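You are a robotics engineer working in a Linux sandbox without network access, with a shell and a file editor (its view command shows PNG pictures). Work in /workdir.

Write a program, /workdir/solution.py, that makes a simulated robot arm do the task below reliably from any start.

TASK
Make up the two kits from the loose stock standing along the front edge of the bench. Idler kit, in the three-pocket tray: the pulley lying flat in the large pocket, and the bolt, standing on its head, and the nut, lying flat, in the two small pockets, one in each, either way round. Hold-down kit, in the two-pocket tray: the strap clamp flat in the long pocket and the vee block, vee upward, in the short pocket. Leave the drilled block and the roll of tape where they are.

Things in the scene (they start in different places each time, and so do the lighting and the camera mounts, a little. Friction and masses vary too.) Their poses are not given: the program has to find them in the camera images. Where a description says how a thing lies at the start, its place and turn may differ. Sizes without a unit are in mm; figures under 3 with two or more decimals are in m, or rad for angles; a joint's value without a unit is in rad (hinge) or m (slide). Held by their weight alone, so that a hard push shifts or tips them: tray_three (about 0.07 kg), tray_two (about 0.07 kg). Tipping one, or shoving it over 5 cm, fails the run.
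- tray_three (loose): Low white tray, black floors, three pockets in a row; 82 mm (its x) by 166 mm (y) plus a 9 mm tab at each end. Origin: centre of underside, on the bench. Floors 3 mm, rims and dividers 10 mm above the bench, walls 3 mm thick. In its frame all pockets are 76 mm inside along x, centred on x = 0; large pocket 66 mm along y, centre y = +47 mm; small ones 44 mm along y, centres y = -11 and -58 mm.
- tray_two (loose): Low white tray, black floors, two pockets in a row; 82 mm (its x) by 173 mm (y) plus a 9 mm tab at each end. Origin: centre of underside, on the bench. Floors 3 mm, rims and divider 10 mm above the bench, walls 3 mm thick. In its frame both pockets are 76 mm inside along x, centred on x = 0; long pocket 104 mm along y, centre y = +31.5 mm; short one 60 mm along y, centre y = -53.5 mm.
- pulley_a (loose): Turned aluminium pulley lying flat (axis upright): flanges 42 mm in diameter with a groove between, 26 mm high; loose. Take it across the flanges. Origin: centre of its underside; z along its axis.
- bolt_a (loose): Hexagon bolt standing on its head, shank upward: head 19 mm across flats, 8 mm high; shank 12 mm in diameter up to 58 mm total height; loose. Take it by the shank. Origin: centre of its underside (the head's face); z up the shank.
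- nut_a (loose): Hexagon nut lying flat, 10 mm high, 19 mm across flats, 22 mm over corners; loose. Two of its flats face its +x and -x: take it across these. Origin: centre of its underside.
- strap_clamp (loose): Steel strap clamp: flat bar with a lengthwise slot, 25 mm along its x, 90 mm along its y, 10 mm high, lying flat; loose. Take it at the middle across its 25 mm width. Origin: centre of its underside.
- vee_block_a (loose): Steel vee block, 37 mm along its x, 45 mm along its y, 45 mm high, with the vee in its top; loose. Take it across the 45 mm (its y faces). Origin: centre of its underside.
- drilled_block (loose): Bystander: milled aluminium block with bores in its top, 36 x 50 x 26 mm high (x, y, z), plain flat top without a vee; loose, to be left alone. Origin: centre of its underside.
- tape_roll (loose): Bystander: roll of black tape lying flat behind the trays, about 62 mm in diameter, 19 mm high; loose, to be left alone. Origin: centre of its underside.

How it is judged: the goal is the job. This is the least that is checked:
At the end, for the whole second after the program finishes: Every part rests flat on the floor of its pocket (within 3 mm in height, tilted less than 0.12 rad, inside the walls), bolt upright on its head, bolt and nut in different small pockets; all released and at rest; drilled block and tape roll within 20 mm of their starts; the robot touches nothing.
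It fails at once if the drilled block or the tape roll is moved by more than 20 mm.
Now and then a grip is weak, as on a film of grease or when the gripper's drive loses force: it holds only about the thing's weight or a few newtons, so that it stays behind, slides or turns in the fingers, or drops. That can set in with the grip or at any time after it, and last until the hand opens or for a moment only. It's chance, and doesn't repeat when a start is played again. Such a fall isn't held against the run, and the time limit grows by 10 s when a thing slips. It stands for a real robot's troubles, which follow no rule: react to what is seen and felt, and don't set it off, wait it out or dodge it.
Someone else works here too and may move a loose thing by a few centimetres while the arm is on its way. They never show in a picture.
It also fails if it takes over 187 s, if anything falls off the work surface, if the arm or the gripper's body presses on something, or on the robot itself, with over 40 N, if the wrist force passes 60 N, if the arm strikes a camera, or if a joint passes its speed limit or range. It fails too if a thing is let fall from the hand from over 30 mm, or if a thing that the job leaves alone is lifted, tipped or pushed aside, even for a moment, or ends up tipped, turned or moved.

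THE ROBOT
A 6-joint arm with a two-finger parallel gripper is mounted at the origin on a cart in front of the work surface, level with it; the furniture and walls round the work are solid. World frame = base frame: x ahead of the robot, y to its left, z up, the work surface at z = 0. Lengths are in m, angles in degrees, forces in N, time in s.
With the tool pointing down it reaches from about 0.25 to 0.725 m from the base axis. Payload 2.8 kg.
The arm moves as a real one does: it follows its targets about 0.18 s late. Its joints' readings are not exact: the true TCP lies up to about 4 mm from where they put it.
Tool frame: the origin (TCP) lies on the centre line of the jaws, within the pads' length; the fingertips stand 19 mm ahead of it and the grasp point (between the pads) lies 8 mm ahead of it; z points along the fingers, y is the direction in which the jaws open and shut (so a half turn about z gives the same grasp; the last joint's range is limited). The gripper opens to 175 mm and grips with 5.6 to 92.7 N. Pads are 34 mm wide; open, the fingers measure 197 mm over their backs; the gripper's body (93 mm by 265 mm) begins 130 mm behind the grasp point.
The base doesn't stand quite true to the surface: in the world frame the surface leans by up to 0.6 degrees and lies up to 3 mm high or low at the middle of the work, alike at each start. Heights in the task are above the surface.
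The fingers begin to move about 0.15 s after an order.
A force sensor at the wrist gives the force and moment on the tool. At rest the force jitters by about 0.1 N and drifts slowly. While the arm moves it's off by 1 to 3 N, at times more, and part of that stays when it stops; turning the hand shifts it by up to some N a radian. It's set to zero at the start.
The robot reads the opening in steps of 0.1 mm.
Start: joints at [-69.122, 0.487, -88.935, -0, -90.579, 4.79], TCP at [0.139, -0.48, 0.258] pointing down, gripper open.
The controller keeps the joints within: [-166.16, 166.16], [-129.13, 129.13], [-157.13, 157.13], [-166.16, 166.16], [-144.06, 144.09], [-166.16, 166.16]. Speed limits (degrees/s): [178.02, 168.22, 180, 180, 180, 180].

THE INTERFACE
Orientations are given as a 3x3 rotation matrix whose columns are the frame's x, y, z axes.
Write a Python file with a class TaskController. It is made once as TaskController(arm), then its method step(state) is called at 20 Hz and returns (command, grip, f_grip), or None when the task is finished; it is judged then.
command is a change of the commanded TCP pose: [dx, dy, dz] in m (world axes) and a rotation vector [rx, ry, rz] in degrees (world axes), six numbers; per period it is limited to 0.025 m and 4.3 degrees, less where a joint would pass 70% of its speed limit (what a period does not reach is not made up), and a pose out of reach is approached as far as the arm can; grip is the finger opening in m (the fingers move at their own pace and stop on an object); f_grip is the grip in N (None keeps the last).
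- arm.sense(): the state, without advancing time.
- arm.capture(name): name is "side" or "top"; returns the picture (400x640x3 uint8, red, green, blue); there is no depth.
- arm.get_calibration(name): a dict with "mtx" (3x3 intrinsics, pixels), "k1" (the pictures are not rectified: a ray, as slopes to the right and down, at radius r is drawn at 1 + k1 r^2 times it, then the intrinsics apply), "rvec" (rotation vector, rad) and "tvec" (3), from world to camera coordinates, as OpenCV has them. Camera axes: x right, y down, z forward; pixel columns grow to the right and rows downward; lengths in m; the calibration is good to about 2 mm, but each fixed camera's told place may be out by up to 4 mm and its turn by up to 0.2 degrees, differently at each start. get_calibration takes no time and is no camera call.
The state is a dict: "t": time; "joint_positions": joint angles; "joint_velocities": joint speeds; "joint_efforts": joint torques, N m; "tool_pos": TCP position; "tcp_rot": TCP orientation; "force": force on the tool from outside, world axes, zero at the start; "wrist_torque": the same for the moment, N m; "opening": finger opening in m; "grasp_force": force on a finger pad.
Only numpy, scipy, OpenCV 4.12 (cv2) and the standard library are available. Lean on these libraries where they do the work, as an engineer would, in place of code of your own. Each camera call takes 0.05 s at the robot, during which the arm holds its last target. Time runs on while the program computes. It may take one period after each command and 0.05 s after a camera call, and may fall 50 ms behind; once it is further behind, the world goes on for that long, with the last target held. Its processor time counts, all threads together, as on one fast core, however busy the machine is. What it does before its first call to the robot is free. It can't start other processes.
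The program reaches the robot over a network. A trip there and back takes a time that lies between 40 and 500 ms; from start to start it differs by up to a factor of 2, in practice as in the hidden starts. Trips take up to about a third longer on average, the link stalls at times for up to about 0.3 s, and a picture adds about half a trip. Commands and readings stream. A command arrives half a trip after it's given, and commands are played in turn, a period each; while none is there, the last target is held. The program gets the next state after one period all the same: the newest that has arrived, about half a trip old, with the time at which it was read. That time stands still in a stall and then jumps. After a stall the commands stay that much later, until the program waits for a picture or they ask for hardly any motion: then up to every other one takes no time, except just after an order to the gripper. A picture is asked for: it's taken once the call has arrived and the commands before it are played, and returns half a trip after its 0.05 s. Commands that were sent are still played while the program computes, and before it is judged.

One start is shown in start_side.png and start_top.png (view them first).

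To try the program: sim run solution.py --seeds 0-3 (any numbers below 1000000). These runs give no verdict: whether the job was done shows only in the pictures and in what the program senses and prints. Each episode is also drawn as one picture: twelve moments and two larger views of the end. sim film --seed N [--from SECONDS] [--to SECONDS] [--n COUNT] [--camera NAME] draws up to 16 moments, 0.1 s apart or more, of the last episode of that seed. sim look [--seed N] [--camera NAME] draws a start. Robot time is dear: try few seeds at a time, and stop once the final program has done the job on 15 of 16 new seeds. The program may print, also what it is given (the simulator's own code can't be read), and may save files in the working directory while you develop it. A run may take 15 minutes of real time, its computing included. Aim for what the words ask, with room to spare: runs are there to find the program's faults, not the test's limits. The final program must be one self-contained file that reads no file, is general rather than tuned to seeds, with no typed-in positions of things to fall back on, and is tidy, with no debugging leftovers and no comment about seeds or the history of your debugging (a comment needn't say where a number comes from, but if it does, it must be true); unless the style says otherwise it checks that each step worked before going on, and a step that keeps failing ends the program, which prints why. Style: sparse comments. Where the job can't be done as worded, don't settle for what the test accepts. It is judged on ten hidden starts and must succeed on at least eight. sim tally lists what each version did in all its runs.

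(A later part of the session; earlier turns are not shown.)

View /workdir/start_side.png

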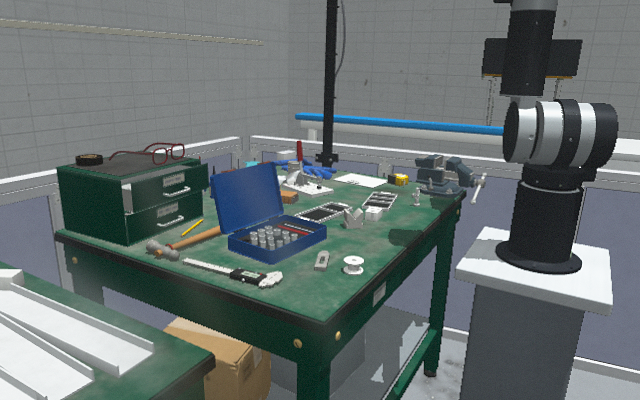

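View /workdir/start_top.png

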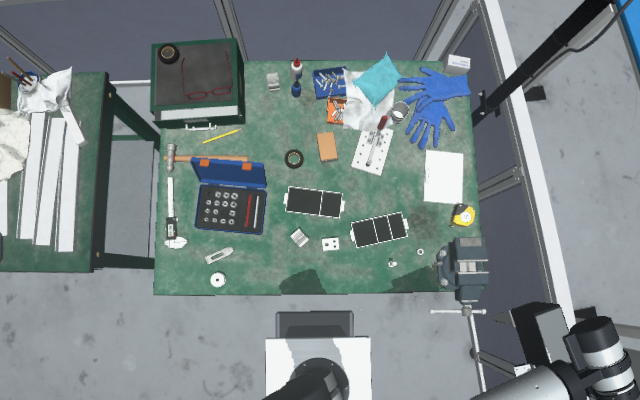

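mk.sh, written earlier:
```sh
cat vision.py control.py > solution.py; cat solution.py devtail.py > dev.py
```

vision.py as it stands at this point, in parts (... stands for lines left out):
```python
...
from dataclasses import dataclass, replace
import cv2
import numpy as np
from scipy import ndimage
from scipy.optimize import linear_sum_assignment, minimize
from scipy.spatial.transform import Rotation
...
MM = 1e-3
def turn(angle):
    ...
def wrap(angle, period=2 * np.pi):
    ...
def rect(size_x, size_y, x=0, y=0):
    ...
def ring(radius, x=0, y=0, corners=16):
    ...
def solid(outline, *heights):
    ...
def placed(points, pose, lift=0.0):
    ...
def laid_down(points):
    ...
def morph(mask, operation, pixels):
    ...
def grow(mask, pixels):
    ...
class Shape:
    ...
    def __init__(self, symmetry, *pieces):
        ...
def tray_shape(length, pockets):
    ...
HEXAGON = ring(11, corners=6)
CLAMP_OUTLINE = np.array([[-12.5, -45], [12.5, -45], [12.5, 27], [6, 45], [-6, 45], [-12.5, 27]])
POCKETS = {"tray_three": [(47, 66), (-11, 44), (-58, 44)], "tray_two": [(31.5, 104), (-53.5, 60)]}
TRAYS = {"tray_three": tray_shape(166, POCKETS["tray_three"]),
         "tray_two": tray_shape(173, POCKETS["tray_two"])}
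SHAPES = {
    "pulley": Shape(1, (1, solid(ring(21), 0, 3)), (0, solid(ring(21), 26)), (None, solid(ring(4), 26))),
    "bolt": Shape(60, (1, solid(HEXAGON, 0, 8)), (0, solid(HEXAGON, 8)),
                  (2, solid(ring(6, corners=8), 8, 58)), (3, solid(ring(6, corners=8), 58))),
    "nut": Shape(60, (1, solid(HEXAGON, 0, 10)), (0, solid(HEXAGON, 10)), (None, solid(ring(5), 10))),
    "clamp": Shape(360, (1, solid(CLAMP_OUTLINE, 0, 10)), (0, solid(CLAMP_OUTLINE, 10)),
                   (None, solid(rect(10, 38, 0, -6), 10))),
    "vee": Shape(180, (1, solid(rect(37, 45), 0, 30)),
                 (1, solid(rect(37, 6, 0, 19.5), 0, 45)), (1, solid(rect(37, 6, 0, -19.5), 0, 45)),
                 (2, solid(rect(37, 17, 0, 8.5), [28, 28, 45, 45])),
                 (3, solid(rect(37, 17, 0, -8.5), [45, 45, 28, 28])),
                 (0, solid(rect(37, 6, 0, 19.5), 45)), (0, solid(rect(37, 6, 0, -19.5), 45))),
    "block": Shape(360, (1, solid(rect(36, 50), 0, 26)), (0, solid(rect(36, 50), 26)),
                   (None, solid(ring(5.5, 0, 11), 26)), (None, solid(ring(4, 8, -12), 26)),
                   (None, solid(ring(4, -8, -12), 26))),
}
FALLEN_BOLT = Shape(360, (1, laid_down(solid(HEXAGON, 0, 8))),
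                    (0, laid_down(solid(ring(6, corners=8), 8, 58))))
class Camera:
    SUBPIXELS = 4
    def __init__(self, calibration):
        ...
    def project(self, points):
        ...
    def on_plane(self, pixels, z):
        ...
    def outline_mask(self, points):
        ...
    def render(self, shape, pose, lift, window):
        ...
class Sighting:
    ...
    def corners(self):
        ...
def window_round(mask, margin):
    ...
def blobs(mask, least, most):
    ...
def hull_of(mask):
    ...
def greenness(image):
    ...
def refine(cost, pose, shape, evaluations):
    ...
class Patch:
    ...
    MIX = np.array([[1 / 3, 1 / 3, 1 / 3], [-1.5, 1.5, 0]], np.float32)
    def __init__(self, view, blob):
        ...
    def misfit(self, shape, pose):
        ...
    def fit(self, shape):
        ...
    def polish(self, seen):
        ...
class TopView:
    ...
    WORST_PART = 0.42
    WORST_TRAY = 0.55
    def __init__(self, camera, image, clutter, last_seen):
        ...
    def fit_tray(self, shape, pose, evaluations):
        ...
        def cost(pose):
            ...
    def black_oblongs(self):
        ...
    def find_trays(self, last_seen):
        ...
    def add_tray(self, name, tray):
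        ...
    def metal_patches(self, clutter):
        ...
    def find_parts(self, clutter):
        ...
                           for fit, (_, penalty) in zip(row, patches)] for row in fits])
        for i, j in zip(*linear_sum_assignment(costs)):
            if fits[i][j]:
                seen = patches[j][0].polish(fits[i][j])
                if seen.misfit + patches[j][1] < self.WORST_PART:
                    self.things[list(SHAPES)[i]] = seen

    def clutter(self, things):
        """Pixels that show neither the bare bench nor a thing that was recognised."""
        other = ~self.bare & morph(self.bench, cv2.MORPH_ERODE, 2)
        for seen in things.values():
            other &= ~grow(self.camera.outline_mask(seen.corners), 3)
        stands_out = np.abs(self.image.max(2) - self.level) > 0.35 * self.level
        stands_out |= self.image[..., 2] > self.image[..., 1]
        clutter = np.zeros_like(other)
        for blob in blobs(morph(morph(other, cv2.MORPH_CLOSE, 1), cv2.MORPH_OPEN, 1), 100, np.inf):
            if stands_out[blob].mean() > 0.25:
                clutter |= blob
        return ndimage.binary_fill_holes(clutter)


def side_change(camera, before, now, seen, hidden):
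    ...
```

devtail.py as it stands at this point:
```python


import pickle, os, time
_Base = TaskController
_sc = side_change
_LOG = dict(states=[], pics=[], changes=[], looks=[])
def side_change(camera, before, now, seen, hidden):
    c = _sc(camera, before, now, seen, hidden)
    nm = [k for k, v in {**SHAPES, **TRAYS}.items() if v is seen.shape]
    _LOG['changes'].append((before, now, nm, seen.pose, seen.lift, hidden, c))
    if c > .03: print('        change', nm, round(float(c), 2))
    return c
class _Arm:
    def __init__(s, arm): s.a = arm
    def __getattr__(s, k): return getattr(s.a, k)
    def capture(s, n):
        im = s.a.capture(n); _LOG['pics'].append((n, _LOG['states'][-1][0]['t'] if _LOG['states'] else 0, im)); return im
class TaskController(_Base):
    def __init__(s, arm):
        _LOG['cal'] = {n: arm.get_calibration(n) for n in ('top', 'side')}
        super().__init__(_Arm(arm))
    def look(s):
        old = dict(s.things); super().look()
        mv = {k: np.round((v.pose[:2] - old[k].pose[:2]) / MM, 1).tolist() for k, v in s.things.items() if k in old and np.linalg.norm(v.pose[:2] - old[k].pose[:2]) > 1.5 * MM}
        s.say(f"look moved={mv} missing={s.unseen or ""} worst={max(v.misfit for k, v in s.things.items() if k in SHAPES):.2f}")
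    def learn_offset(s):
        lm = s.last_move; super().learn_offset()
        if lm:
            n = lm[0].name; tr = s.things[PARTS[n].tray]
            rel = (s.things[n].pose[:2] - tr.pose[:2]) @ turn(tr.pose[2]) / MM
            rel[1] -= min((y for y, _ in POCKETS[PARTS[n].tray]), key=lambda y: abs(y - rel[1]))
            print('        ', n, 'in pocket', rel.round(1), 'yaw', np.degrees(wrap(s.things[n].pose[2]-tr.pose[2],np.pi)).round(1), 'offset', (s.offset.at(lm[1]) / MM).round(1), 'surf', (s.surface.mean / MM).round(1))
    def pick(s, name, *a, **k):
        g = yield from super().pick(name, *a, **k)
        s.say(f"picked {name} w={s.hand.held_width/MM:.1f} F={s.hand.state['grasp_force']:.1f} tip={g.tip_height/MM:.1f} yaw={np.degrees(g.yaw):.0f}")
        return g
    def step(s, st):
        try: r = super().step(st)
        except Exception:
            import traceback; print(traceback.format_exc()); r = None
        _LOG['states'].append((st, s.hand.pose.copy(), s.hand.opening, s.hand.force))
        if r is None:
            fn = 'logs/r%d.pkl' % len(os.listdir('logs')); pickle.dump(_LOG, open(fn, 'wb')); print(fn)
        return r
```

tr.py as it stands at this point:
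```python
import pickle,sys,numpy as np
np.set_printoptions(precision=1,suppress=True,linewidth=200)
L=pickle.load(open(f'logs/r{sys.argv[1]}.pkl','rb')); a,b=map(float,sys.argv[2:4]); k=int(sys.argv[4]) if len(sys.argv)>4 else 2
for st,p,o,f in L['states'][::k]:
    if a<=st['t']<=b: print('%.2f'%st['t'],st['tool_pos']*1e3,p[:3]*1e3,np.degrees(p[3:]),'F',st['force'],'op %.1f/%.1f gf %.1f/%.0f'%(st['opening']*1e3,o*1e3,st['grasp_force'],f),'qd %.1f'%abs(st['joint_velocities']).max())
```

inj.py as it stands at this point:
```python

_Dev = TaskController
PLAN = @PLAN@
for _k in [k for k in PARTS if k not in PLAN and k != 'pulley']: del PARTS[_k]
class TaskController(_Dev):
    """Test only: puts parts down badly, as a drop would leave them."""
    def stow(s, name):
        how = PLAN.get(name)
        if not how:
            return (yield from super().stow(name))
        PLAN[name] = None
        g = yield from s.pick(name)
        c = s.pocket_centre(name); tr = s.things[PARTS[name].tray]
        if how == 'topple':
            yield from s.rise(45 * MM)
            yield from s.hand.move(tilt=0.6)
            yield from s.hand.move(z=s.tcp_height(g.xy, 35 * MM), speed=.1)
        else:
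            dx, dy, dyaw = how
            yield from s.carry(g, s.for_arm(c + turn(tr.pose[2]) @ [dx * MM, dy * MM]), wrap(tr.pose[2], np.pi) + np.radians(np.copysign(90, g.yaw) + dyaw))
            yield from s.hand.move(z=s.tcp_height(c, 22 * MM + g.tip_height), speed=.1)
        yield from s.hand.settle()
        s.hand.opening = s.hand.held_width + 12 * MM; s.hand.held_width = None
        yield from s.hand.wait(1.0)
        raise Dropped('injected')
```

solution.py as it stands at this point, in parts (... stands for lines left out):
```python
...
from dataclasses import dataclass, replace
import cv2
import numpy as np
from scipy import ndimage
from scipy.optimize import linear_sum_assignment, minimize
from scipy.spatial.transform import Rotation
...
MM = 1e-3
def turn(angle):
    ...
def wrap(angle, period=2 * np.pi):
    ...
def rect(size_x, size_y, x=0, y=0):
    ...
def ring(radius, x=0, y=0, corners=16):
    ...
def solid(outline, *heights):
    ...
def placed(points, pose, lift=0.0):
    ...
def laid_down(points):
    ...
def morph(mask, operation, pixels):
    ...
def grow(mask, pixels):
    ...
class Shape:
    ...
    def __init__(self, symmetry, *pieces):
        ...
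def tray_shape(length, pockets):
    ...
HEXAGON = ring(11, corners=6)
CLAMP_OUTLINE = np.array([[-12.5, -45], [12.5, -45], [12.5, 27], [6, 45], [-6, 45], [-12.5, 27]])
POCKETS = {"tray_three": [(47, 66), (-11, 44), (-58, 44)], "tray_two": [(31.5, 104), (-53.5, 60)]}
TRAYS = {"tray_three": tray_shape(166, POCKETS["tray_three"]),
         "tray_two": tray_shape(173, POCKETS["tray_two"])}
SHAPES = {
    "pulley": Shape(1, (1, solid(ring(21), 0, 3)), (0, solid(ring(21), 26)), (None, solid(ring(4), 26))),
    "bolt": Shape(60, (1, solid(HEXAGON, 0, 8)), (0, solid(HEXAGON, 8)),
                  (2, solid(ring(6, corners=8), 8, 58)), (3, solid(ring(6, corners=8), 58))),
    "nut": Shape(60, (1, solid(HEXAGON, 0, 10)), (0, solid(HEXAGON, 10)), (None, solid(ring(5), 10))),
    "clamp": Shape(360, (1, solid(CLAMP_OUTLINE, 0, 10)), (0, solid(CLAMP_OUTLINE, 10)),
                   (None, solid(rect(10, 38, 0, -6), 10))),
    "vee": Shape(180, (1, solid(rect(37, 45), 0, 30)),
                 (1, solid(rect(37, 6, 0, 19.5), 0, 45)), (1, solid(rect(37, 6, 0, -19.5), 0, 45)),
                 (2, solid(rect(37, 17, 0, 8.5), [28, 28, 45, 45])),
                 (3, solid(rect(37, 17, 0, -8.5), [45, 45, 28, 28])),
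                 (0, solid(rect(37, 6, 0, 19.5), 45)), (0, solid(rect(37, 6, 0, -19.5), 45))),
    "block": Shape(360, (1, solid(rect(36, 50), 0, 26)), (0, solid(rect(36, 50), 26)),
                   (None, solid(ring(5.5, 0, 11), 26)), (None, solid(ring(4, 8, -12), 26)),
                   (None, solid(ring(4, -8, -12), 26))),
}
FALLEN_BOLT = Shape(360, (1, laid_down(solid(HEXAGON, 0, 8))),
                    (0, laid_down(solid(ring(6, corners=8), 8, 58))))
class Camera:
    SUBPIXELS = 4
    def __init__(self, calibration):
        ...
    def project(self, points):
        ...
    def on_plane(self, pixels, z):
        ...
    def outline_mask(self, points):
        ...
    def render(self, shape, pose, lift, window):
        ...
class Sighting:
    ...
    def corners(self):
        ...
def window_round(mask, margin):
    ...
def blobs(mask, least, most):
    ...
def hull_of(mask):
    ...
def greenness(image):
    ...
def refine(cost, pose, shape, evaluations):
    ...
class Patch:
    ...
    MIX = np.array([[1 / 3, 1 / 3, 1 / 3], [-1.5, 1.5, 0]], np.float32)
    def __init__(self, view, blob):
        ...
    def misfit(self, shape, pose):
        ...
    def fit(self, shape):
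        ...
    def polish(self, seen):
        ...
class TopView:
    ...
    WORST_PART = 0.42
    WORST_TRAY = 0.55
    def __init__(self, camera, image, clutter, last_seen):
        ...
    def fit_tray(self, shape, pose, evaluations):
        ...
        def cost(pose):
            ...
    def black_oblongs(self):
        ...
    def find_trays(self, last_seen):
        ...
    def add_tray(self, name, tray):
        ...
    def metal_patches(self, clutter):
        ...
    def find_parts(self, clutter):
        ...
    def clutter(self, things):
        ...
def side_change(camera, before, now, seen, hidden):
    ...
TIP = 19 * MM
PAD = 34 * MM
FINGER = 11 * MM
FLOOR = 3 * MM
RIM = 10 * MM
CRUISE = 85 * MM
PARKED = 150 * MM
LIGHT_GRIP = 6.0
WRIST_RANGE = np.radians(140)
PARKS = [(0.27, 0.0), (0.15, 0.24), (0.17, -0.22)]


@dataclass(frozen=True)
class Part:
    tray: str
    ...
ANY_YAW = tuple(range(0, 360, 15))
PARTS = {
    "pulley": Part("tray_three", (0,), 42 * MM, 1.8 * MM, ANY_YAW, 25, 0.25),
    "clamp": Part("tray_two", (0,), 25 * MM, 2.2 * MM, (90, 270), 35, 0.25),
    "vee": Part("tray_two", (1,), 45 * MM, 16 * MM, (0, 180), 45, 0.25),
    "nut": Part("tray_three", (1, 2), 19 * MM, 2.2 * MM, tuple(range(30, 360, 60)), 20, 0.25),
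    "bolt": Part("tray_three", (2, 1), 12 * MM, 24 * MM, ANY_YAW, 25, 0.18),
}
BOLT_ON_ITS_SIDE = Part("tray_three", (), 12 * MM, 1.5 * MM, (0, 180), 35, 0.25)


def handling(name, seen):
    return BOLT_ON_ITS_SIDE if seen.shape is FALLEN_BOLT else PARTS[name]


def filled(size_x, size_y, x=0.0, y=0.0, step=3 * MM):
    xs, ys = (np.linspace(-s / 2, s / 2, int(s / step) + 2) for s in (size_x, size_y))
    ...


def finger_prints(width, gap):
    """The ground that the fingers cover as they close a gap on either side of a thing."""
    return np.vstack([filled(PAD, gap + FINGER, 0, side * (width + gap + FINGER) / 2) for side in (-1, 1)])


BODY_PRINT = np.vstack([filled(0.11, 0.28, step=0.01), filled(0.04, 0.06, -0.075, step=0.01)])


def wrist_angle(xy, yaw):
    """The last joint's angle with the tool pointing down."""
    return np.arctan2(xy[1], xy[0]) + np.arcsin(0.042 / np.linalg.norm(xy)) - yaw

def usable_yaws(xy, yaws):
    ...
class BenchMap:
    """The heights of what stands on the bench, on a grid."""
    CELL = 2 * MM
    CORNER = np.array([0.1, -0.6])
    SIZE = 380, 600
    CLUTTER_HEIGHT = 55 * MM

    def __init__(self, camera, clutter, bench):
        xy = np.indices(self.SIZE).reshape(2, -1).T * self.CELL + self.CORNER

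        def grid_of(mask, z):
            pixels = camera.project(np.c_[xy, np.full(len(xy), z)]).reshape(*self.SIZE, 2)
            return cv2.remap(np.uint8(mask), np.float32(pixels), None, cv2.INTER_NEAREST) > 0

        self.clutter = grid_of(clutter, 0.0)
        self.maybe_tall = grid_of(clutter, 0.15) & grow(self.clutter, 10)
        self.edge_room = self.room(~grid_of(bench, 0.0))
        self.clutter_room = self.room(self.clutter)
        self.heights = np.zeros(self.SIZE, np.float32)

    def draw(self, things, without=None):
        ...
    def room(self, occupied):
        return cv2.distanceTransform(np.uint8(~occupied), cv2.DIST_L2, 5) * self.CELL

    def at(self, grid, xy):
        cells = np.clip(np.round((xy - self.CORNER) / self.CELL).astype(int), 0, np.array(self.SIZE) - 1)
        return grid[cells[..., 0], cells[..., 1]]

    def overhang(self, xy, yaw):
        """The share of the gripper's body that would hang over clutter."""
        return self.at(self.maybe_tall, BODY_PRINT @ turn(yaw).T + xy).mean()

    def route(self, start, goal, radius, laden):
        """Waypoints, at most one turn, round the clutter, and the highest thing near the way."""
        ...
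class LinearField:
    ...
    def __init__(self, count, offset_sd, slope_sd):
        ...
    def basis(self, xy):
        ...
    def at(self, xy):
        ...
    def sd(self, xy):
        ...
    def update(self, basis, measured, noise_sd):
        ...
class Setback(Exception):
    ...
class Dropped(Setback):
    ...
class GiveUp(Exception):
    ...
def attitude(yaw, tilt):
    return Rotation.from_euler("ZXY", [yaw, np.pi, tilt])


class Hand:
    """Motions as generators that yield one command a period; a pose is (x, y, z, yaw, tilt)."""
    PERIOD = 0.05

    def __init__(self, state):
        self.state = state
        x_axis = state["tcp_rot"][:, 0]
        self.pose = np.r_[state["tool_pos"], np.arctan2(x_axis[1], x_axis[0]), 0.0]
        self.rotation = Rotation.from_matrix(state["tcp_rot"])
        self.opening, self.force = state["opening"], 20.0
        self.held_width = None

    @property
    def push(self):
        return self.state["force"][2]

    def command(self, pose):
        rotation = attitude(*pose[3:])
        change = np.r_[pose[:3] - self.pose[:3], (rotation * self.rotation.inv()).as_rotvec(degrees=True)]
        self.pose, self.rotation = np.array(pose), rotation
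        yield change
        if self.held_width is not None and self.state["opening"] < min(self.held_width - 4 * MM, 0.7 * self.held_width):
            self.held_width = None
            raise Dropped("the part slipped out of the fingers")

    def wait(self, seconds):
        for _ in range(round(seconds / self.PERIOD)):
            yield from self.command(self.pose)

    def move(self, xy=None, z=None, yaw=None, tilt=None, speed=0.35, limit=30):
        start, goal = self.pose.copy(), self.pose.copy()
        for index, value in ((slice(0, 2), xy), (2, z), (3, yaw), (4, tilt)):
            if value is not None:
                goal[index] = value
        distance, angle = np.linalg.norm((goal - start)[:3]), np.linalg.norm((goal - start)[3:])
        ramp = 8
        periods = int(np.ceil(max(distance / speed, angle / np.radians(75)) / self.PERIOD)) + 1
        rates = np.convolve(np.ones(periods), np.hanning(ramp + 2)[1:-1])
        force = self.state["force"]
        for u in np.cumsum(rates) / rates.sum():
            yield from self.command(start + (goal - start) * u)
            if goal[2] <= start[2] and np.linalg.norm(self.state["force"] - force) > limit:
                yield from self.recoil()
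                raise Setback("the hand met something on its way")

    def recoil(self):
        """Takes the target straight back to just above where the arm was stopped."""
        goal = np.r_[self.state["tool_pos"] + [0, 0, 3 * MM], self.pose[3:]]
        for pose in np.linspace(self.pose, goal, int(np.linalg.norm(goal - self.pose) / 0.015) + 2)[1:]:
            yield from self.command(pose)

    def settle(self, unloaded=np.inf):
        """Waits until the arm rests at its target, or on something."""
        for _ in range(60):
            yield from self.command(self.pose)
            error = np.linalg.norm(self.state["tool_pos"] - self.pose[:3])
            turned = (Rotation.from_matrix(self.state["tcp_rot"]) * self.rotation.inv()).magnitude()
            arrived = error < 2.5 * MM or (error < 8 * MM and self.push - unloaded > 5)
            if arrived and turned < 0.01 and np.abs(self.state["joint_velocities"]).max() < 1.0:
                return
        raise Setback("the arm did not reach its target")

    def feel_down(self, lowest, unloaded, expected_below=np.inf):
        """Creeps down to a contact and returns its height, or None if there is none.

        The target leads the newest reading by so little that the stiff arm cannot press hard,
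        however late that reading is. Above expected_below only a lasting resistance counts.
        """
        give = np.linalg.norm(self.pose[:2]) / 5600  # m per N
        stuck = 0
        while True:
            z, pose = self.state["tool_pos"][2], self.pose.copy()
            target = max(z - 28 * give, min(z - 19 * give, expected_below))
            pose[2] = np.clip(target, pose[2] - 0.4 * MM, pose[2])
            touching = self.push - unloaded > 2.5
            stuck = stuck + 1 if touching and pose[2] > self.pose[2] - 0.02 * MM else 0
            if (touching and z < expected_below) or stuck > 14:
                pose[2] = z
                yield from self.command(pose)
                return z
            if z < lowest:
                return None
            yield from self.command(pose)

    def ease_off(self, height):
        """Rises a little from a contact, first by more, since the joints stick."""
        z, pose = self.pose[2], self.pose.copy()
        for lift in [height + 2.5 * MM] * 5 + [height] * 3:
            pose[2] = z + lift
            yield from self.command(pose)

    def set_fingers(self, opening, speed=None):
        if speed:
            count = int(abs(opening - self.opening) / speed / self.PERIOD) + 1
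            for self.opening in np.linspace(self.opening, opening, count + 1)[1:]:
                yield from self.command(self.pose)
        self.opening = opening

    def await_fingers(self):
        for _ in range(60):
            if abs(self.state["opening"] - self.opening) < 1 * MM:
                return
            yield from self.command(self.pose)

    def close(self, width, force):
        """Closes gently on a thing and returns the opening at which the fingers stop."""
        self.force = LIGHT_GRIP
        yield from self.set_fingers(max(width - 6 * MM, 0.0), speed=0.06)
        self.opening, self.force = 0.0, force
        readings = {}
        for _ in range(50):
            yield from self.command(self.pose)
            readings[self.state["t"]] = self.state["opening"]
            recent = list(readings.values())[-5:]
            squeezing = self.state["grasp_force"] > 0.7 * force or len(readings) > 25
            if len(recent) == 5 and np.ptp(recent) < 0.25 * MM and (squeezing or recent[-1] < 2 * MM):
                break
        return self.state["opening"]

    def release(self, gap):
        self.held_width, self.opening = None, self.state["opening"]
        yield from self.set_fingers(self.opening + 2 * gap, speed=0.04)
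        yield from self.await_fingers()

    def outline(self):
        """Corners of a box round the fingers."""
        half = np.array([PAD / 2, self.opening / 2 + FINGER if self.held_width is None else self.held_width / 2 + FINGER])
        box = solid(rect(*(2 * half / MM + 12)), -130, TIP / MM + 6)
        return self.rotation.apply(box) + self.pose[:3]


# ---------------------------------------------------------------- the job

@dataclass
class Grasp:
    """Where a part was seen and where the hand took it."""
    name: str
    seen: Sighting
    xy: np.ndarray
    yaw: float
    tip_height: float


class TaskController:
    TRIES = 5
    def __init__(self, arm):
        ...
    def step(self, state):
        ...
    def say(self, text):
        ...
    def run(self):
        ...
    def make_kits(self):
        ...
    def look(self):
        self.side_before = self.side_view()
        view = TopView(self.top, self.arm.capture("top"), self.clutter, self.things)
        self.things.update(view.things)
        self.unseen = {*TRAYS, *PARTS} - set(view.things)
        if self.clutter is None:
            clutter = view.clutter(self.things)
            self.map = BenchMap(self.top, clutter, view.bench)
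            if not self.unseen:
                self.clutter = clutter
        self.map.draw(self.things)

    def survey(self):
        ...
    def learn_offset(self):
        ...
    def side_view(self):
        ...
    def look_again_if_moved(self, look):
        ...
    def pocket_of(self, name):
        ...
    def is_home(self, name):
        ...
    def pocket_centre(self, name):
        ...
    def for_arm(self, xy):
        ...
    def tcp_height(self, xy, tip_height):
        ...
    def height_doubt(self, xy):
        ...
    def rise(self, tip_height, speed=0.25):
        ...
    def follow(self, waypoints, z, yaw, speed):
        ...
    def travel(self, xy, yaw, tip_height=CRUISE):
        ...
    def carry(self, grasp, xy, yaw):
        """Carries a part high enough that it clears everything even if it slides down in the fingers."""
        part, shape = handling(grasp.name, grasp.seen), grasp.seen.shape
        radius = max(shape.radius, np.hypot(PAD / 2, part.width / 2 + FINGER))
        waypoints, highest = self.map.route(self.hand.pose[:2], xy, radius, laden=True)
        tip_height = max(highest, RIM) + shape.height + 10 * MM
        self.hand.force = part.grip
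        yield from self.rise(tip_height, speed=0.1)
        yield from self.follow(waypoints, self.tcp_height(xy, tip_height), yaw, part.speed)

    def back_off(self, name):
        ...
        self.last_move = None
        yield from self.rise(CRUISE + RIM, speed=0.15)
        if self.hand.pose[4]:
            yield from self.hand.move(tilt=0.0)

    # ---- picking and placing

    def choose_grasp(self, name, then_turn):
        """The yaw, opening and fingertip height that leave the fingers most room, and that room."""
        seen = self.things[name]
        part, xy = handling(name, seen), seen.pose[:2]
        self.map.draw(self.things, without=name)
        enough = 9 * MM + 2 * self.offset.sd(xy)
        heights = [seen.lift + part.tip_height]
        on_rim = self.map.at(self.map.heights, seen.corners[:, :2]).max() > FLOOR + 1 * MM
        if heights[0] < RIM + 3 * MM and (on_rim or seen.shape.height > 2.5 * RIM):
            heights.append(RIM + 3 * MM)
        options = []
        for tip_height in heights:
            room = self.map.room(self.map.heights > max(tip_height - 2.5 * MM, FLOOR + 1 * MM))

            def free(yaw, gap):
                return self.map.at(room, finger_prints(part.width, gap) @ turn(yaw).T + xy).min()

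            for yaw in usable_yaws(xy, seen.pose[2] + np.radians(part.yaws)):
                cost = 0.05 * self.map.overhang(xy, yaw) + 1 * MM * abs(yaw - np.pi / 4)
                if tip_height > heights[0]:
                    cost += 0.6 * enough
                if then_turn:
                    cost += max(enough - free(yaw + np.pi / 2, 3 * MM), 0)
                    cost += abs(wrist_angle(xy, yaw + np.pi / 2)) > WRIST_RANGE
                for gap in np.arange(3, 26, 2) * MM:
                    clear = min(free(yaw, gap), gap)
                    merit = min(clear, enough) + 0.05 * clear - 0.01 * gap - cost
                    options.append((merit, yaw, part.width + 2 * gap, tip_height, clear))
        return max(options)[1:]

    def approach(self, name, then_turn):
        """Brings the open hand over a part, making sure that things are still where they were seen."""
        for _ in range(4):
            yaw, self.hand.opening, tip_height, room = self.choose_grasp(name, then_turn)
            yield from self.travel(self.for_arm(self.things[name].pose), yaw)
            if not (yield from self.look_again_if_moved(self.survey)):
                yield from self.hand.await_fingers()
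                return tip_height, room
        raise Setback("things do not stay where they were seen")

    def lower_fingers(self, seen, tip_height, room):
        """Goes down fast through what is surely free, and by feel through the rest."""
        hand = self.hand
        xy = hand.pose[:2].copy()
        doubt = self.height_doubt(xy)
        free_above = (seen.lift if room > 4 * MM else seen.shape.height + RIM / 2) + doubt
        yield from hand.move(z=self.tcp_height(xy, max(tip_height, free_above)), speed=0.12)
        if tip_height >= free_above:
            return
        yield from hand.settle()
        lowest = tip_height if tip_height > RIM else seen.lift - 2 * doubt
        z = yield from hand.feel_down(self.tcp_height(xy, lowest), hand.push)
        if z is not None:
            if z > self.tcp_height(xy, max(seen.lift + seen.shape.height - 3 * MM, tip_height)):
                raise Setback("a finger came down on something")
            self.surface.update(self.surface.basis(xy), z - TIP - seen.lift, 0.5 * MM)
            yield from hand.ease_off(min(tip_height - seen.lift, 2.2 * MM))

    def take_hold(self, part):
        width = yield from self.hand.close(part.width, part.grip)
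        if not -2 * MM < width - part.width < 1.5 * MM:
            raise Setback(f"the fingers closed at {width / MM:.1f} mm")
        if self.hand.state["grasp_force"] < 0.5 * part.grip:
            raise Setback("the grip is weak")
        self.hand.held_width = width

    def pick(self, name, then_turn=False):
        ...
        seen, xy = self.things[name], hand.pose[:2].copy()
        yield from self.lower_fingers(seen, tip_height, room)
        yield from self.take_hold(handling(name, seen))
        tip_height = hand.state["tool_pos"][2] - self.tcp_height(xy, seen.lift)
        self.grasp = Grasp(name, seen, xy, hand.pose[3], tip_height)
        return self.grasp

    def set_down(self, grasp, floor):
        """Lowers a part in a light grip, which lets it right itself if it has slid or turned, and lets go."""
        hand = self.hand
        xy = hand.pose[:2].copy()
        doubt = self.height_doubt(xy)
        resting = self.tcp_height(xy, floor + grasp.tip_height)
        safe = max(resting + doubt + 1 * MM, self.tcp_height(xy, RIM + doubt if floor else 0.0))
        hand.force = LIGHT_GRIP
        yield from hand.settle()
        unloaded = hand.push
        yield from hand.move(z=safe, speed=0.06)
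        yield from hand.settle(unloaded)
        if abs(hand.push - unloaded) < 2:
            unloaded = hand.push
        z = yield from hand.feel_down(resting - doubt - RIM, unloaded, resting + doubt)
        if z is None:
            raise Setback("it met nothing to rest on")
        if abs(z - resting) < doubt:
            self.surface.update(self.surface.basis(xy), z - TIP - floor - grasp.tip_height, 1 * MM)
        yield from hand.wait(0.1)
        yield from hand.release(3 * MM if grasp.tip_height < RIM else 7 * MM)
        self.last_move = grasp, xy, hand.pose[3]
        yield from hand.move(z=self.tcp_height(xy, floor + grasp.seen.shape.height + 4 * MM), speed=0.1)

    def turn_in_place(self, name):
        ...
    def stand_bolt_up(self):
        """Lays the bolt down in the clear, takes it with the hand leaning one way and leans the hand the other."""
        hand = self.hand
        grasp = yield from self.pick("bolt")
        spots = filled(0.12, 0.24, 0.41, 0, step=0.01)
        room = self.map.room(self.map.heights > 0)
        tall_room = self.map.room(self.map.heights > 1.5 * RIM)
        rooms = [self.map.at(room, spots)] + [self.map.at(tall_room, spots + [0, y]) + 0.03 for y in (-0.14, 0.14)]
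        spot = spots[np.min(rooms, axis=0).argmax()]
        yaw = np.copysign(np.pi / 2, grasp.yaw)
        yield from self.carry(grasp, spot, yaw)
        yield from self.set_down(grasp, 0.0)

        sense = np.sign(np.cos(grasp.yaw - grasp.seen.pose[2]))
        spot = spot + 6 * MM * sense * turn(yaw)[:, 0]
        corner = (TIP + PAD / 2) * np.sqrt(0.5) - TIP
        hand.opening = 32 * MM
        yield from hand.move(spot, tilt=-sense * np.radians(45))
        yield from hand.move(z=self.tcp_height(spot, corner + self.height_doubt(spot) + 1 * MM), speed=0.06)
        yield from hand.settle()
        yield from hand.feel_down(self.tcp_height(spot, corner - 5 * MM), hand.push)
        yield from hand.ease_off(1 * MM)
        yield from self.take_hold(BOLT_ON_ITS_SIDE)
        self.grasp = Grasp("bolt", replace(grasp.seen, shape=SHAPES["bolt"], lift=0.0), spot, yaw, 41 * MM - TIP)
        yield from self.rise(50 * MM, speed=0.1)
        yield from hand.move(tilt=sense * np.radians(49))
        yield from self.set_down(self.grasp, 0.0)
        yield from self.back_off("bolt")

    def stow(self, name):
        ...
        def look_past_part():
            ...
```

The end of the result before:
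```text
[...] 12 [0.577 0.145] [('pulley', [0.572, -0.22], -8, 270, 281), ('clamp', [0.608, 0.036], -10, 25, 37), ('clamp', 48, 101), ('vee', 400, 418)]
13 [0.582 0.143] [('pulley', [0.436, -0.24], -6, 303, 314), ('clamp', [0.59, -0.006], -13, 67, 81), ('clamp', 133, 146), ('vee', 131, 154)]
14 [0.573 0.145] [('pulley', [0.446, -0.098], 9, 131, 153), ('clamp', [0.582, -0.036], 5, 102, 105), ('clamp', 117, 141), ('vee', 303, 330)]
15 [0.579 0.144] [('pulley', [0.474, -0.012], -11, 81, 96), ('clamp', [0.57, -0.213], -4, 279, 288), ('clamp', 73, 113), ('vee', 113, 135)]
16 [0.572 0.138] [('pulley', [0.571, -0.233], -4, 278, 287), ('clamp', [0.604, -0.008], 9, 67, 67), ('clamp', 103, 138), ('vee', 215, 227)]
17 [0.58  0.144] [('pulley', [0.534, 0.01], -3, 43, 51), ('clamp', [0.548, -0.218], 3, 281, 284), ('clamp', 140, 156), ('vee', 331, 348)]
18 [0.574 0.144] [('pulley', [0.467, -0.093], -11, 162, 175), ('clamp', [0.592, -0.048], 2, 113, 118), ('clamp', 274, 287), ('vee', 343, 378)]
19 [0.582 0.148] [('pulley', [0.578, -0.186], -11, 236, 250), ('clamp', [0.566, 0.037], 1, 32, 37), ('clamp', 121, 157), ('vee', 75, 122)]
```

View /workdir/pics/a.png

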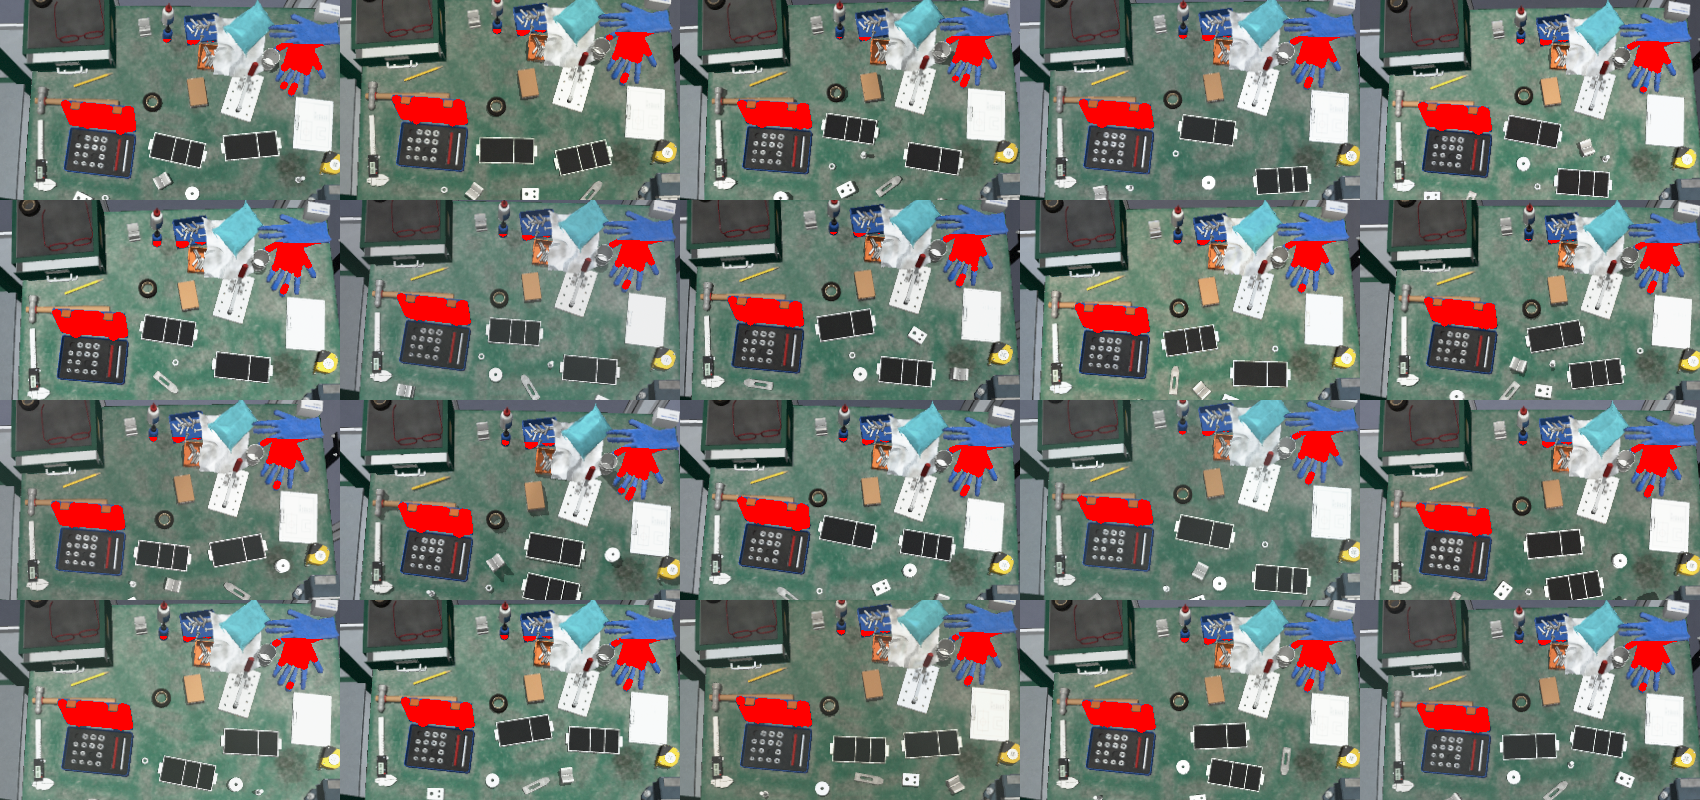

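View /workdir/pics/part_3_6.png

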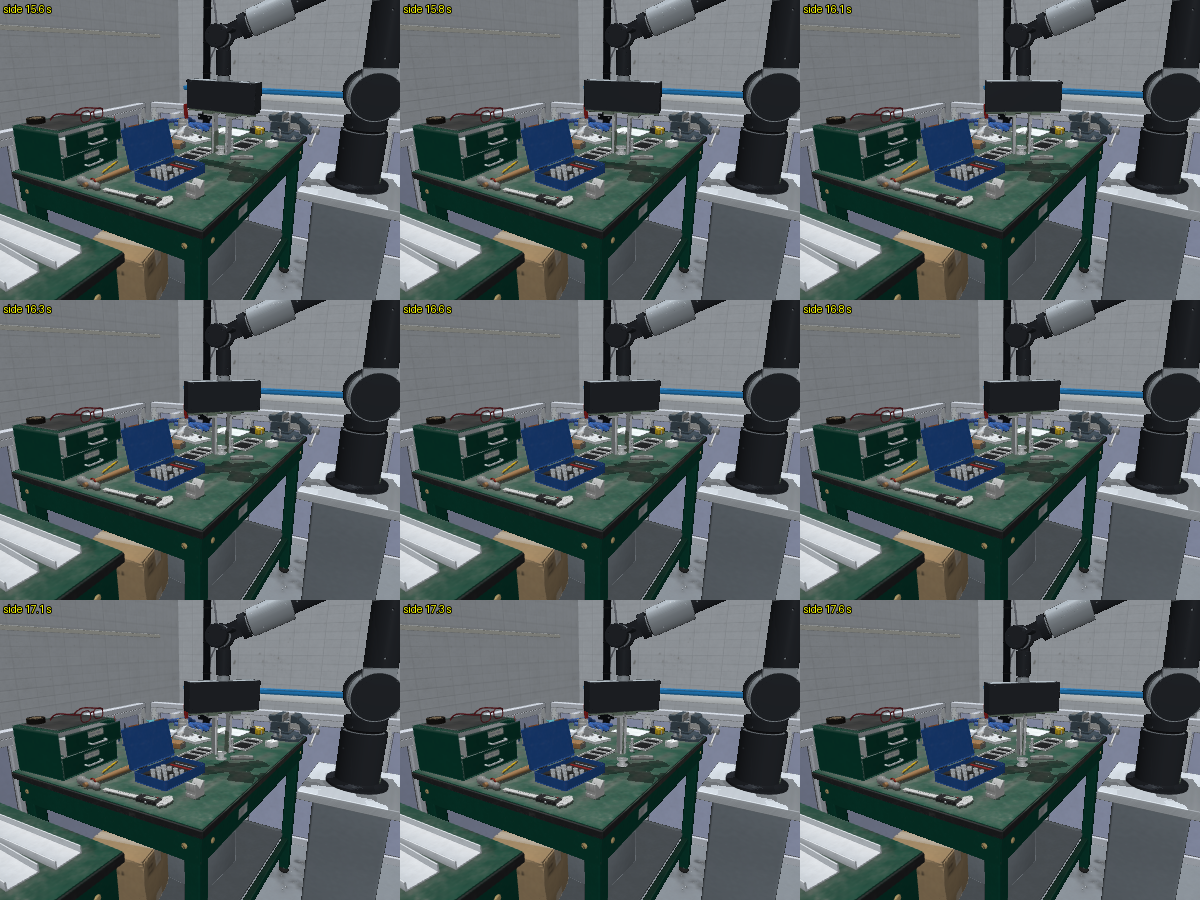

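```bash
cd /workdir; python3 - <<'E'
def between(s,a,b,new):
    i=s.index(a); j=s.index(b,i) if b else len(s); return s[:i]+new+s[j:]
def rep(s,a,b):
    assert a in s,a
    return s.replace(a,b)
s=open('vision.py').read()
s=rep(s,'''    def clutter(self, things):''','''    def lid(self):
        """Broad blue areas: the socket case's open lid reaches above the underside of the gripper's body."""
        return morph(self.image[..., 2] > 1.25 * self.image[..., 1], cv2.MORPH_OPEN, 3) & self.bench

    def clutter(self, things):''')
open('vision.py','w').write(s)
s=open('control.py').read()
s=rep(s,"camera, clutter, bench):","camera, clutter, lid, bench):")
s=rep(s,"        self.maybe_tall = grid_of(clutter, 0.15) & grow(self.clutter, 10)\n","        lid = grid_of(lid, 0.16)\n        self.lid_room = self.room(lid) - self.room(~lid)\n")
s=rep(s,"BenchMap(self.top, clutter, view.bench)","BenchMap(self.top, clutter, view.lid(), view.bench)")
s=between(s,"    def overhang","    def route",'''    def crowding(self, xy, yaw):
        """By how much the gripper's body would come too near the lid."""
        return max(12 * MM - self.at(self.lid_room, BODY_PRINT @ turn(yaw).T + xy).min(), 0)

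''')
s=rep(s,"filled(0.11, 0.28, step=0.01), filled(0.04, 0.06, -0.075, step=0.01)","filled(0.093, 0.265, step=0.006), filled(0.04, 0.05, -0.066, step=0.006)")
s=rep(s,"0.05 * self.map.overhang(xy, yaw)","2 * self.map.crowding(xy, yaw)")
s=rep(s,"                    cost += abs(wrist","                    cost += 2 * self.map.crowding(xy, yaw + np.pi / 2)\n                    cost += abs(wrist")
s=rep(s,"LIGHT_GRIP = 6.0\n","OVER_RIM = RIM + 3 * MM\n")
s=between(s,"ANY_YAW =","def handling",'''# The grips are light, so that a part slides in the fingers before it can press hard on anything.
ANY_YAW = tuple(range(0, 360, 15))
PARTS = {
    "pulley": Part("tray_three", (0,), 42 * MM, 1.8 * MM, ANY_YAW, 10, 0.25),
    "clamp": Part("tray_two", (0,), 25 * MM, 2.2 * MM, (90, 270), 11, 0.25),
    "vee": Part("tray_two", (1,), 45 * MM, 16 * MM, (0, 180), 12, 0.25),
    "nut": Part("tray_three", (1, 2), 19 * MM, 2.2 * MM, tuple(range(30, 360, 60)), 10, 0.25),
    "bolt": Part("tray_three", (2, 1), 12 * MM, 24 * MM, ANY_YAW, 10, 0.18),
}
BOLT_ON_ITS_SIDE = Part("tray_three", (), 12 * MM, 1.5 * MM, (0, 180), 16, 0.25)


''')
s=rep(s,"        self.force = LIGHT_GRIP\n","        self.force = force\n"); s=rep(s,"self.opening, self.force = 0.0, force","self.opening = 0.0")
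s=rep(s,"        hand.force = LIGHT_GRIP\n",""); s=rep(s,"        self.hand.force = part.grip\n","")
s=rep(s,'"""Lowers a part in a light grip, which lets it right itself if it has slid or turned, and lets go."""','"""Lowers a part until it rests, which rights it if it has slid or turned, and lets go."""')
s=rep(s,'''    yaw: float
    tip_height: float
''','''    yaw: float
    tip_height: float
    level: bool
''')
s=between(s,"    def choose_grasp","        options = []",'''    def on_rim(self, seen):
        hull = cv2.convexHull(np.float32(seen.corners[:, :2]))[:, 0]
        edges = np.linspace(hull, np.roll(hull, 1, axis=0), 30)
        return self.map.at(self.map.heights, edges).max() > FLOOR + 1 * MM

    def choose_grasp(self, name, then_turn, high):
        """The yaw, opening and fingertip height that leave the fingers most room, and that room."""
        seen = self.things[name]
        part, xy = handling(name, seen), seen.pose[:2]
        self.map.draw(self.things, without=name)
        enough = 9 * MM + 2 * self.offset.sd(xy)
        heights = [seen.lift + (OVER_RIM if high else part.tip_height)]
        if heights[0] < OVER_RIM and (self.on_rim(seen) or seen.shape.height > 2.5 * RIM):
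            heights.append(OVER_RIM)
''')
s=rep(s,"def approach(self, name, then_turn):","def approach(self, name, then_turn, high):"); s=rep(s,"self.choose_grasp(name, then_turn)","self.choose_grasp(name, then_turn, high)")
s=rep(s,'''            self.surface.update(self.surface.basis(xy), z - TIP - seen.lift, 0.5 * MM)
''','''            if room > 4 * MM and not seen.lift:
                self.surface.update(self.surface.basis(xy), z - TIP, 0.5 * MM)
''')
s=between(s,"    def take_hold","    def set_down",'''    def take_hold(self, part, level):
        width = yield from self.hand.close(part.width, part.grip)
        if not -2 * MM < width - part.width < (1.5 if level else 7) * MM:
            raise Setback(f"the fingers closed at {width / MM:.1f} mm")
        if self.hand.state["grasp_force"] < 0.6 * part.grip:
            raise Setback("the grip is weak")
        self.hand.held_width = part.width

    def pick(self, name, then_turn=False, high=False):
        hand = self.hand
        tip_height, room = yield from self.approach(name, then_turn, high)
        seen, xy = self.things[name], hand.pose[:2].copy()
        level = not self.on_rim(seen)
        yield from self.lower_fingers(seen, tip_height, room)
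        yield from self.take_hold(handling(name, seen), level)
        tip_height = hand.state["tool_pos"][2] - self.tcp_height(xy, seen.lift)
        self.grasp = Grasp(name, seen, xy, hand.pose[3], tip_height, level)
        return self.grasp

''')
s=rep(s,"        if abs(z - resting) < doubt:\n","        if grasp.level and abs(z - resting) < doubt:\n")
s=rep(s,"z - TIP - floor - grasp.tip_height, 1 * MM)\n","z - TIP - floor - grasp.tip_height, 1 * MM)\n            self.last_move = grasp, xy, hand.pose[3]\n")
s=rep(s,"        self.last_move = grasp, xy, hand.pose[3]\n        yield from hand.move(z=self.tcp_height(xy, floor + grasp.seen","        yield from hand.move(z=self.tcp_height(xy, floor + grasp.seen")
s=rep(s,"        yield from self.take_hold(BOLT_ON_ITS_SIDE)\n","        yield from self.take_hold(BOLT_ON_ITS_SIDE, level=False)\n")
s=rep(s,'''        self.grasp = Grasp("bolt", replace(grasp.seen, shape=SHAPES["bolt"], lift=0.0), spot, yaw, 41 * MM - TIP)
''','''        upright = replace(grasp.seen, shape=SHAPES["bolt"], lift=0.0)
        self.grasp = Grasp("bolt", upright, spot, yaw, 41 * MM - TIP, level=False)
''')
s=between(s,"    def stow(",None,'''    def placing(self, name, skews):
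        """The centre of a part's pocket, and the hand's yaw there: jaws across the tray, but for a skew."""
        self.map.draw(self.things, without=name)
        centre = self.pocket_centre(name)
        across = self.things[PARTS[name].tray].pose[2] + np.array([0.5, 1.5]) * np.pi
        options = [(200 * self.map.crowding(centre, yaw) + 3 * abs(skew) + 0.3 * abs(yaw - self.hand.pose[3]), yaw)
                   for skew in np.radians(skews) for yaw in usable_yaws(centre, across + skew)]
        return centre, min(options)[1]

    def stow(self, name):
        # Held above the rim, the round pulley can go in at a yaw that keeps the gripper's body off the lid.
        high = name == "pulley" and self.map.crowding(*self.placing(name, [0])) > 4 * MM
        grasp = yield from self.pick(name, high=high)

        def look_past_part():
            yield from self.carry(grasp, np.array([0.335, 0.15 if centre[1] < 0.03 else -0.15]), 0.0)
            self.look()

        for _ in range(4):
            centre, yaw = self.placing(name, range(-40, 41, 10) if high else [0])
            slack = turn(grasp.yaw)[:, 0] @ (self.for_arm(grasp.seen.pose) - grasp.xy)
            yield from self.carry(grasp, self.for_arm(centre) - slack * turn(yaw)[:, 0], yaw)
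            if not (yield from self.look_again_if_moved(look_past_part)):
                return (yield from self.set_down(grasp, FLOOR))
        raise Setback("things do not stay where they were seen")
''')
open('control.py','w').write(s)
s=open('devtail.py').read()
s=rep(s,"        if r is None:\n            fn = 'logs/r%d.pkl' % len(os.listdir('logs')); pickle.dump(_LOG, open(fn, 'wb')); print(fn)\n","        if r is None or len(_LOG['states']) % 400 == 0: pickle.dump(_LOG, open(_FN, 'wb'))\n        _SF.write(pickle.dumps(_LOG['states'][-1])); _SF.flush()\n")
s=rep(s,"_Base = ","_FN = 'logs/r%d.pkl' % (int(time.time() * 10) % 100000 + os.getpid() % 7); print(_FN); _SF = open(_FN + '.s', 'wb')\n_Base = ")
open('devtail.py','w').write(s)
s=open('tr.py').read()
s=rep(s,"L=pickle.load(open(f'logs/r{sys.argv[1]}.pkl','rb'));","f=open(f'logs/r{sys.argv[1]}.pkl.s','rb');L={'states':[]}\nwhile f.peek(1): L['states'].append(pickle.load(f))\n").replace("\n a,b","\na,b")
open('tr.py','w').write(s)
s=open('inj.py').read()
s=rep(s,"        g = yield from s.pick(name)\n","        if how == 'hang':\n            s.hang = True\n            return (yield from super().stow(name))\n        g = yield from s.pick(name)\n")
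s+='''    hang = False
    def set_down(s, g, floor):
        if s.hang:
            s.hang = False; g.tip_height -= 12 * MM; s.say('pretending it has not slid 12 mm')
        return (yield from super().set_down(g, floor))
'''
open('inj.py','w').write(s)
E
sh mk.sh; (cat dev.py; sed "s/@PLAN@/{'bolt':'topple','vee':(-30,10,30)}/" inj.py) > t1.py; (cat dev.py; sed "s/@PLAN@/{'vee':'hang','bolt':'hang','nut':(-20,19,20)}/" inj.py) > t2.py; (sim run t1.py --seeds 5 > o1 &  sim run t2.py --seeds 6 > o2; wait); cat o1 o2
```

```text
seed 5: ran (141.05 s, 3.67 s of it while the program computed)
  peaks (forces smoothed over 0.04 s; joint_speed as a share of its limit): {'wrist_N': 16.23, 'joint_speed': 0.57}
  printed:
    logs/r94848.pkl
       0.0 s  look moved={} missing= worst=0.18
      13.6 s  picked pulley w=42.0 F=10.0 tip=2.0 yaw=6
      24.1 s  look moved={} missing= worst=0.18
             pulley in pocket [ 44.  145.1] yaw -87.3 offset [ 0.1 -0.6] surf [-3.4 -0.2 -0.5]
      32.1 s  picked pulley w=42.0 F=10.0 tip=2.0 yaw=42
      43.2 s  look moved={'pulley': [-58.5, -139.6]} missing= worst=0.18
             pulley in pocket [-0.4  0.3] yaw -80.5 offset [-0.2 -0.5] surf [-3.3 -0.6 -1.4]
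      49.7 s  picked vee w=45.0 F=12.0 tip=16.3 yaw=109
      53.8 s  vee: injected
      56.5 s  look moved={'vee': [29.6, 124.5]} missing= worst=0.18
      63.1 s  picked vee w=45.0 F=11.3 tip=16.2 yaw=113
      72.9 s  look moved={'vee': [18.0, -0.4]} missing= worst=0.18
      78.9 s  picked bolt w=12.0 F=10.0 tip=24.3 yaw=48
      82.3 s  bolt: injected
      85.5 s  look moved={'bolt': [-8.5, -19.6]} missing= worst=0.23
      93.9 s  picked bolt w=12.0 F=16.0 tip=1.6 yaw=48
     120.9 s  look moved={'bolt': [-158.2, 300.0]} missing= worst=0.12
     126.4 s  picked bolt w=12.0 F=10.0 tip=24.3 yaw=38
     137.9 s  look moved={'bolt': [85.7, -264.4]} missing= worst=0.12
             bolt in pocket [-0.8 -0.6] yaw -73.1 offset [-0.6 -0.8] surf [-3.3 -0.8 -0.9]
    Traceback (most recent call last):
      File "/workdir/t1.py", line 1099, in step
        try: r = super().step(st)
                 ~~~~~~~~~~~~^^^^
      File "/workdir/t1.py", line 711, in step
        return next(self.job), self.hand.opening, self.hand.force
               ~~~~^^^^^^^^^^
      File "/workdir/t1.py", line 725, in run
        yield from self.make_kits()
      File "/workdir/t1.py", line 734, in make_kits
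        while todo := [name for name in PARTS if not self.is_home(name)]:
                                                     ~~~~~~~~~~~~^^^^^^
      File "/workdir/t1.py", line 828, in is_home
        return pocket is not None and not (name == "bolt" and pocket == self.pocket_of("nut"))
                                                                        ~~~~~~~~~~~~~~^^^^^^^
      File "/workdir/t1.py", line 818, in pocket_of
        seen, tray = self.things[name], self.things[PARTS[name].tray]
                                                    ~~~~~^^^^^^
    KeyError: 'nut'
seed 5 drawn, picture: /workdir/pics/film_32_5.png
1 run
seed 6: ran (126.46 s, 2.59 s of it while the program computed)
  peaks (forces smoothed over 0.04 s; joint_speed as a share of its limit): {'wrist_N': 21.88, 'joint_speed': 0.46}
  printed:
    logs/r94853.pkl
       0.0 s  look moved={} missing= worst=0.09
      13.3 s  picked pulley w=42.0 F=10.0 tip=2.0 yaw=36
      25.1 s  look moved={'pulley': [1.8, -2.4]} missing= worst=0.08
      33.0 s  picked pulley w=42.0 F=10.0 tip=2.1 yaw=34
      43.5 s  look moved={'pulley': [2.0, -2.9]} missing= worst=0.08
             pulley in pocket [-139.9   -4.3] yaw 16.3 offset [ 1.9 -2.6] surf [-3.1  0.2 -0.6]
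      49.0 s  picked pulley w=42.0 F=10.0 tip=2.1 yaw=43
      59.4 s  look moved={'pulley': [139.8, -3.3]} missing= worst=0.08
             pulley in pocket [-0.2  0. ] yaw 8.6 offset [ 1.9 -2.6] surf [-3.2 -1.5 -0.6]
      65.0 s  picked vee w=45.0 F=12.0 tip=16.3 yaw=-8
      69.3 s  pretending it has not slid 12 mm
      76.2 s  look moved={'vee': [77.3, -633.1]} missing= worst=0.09
      81.8 s  picked nut w=19.0 F=10.0 tip=2.6 yaw=40
      86.0 s  nut: injected
      88.9 s  look moved={'tray_three': [4.5, 1.5], 'pulley': [6.9, 0.6], 'nut': [66.2, -95.0]} missing= worst=0.08
      97.7 s  picked nut w=19.0 F=8.8 tip=8.9 yaw=30
     107.4 s  look moved={'tray_three': [0.4, -1.7], 'nut': [19.0, -15.8]} missing= worst=0.08
     112.8 s  picked bolt w=12.0 F=10.0 tip=24.3 yaw=47
     114.9 s  pretending it has not slid 12 mm
     123.3 s  look moved={'bolt': [104.4, 59.2]} missing= worst=0.08
     123.3 s  both kits are made up
seed 6 drawn, picture: /workdir/pics/film_33_6.png
1 run
```

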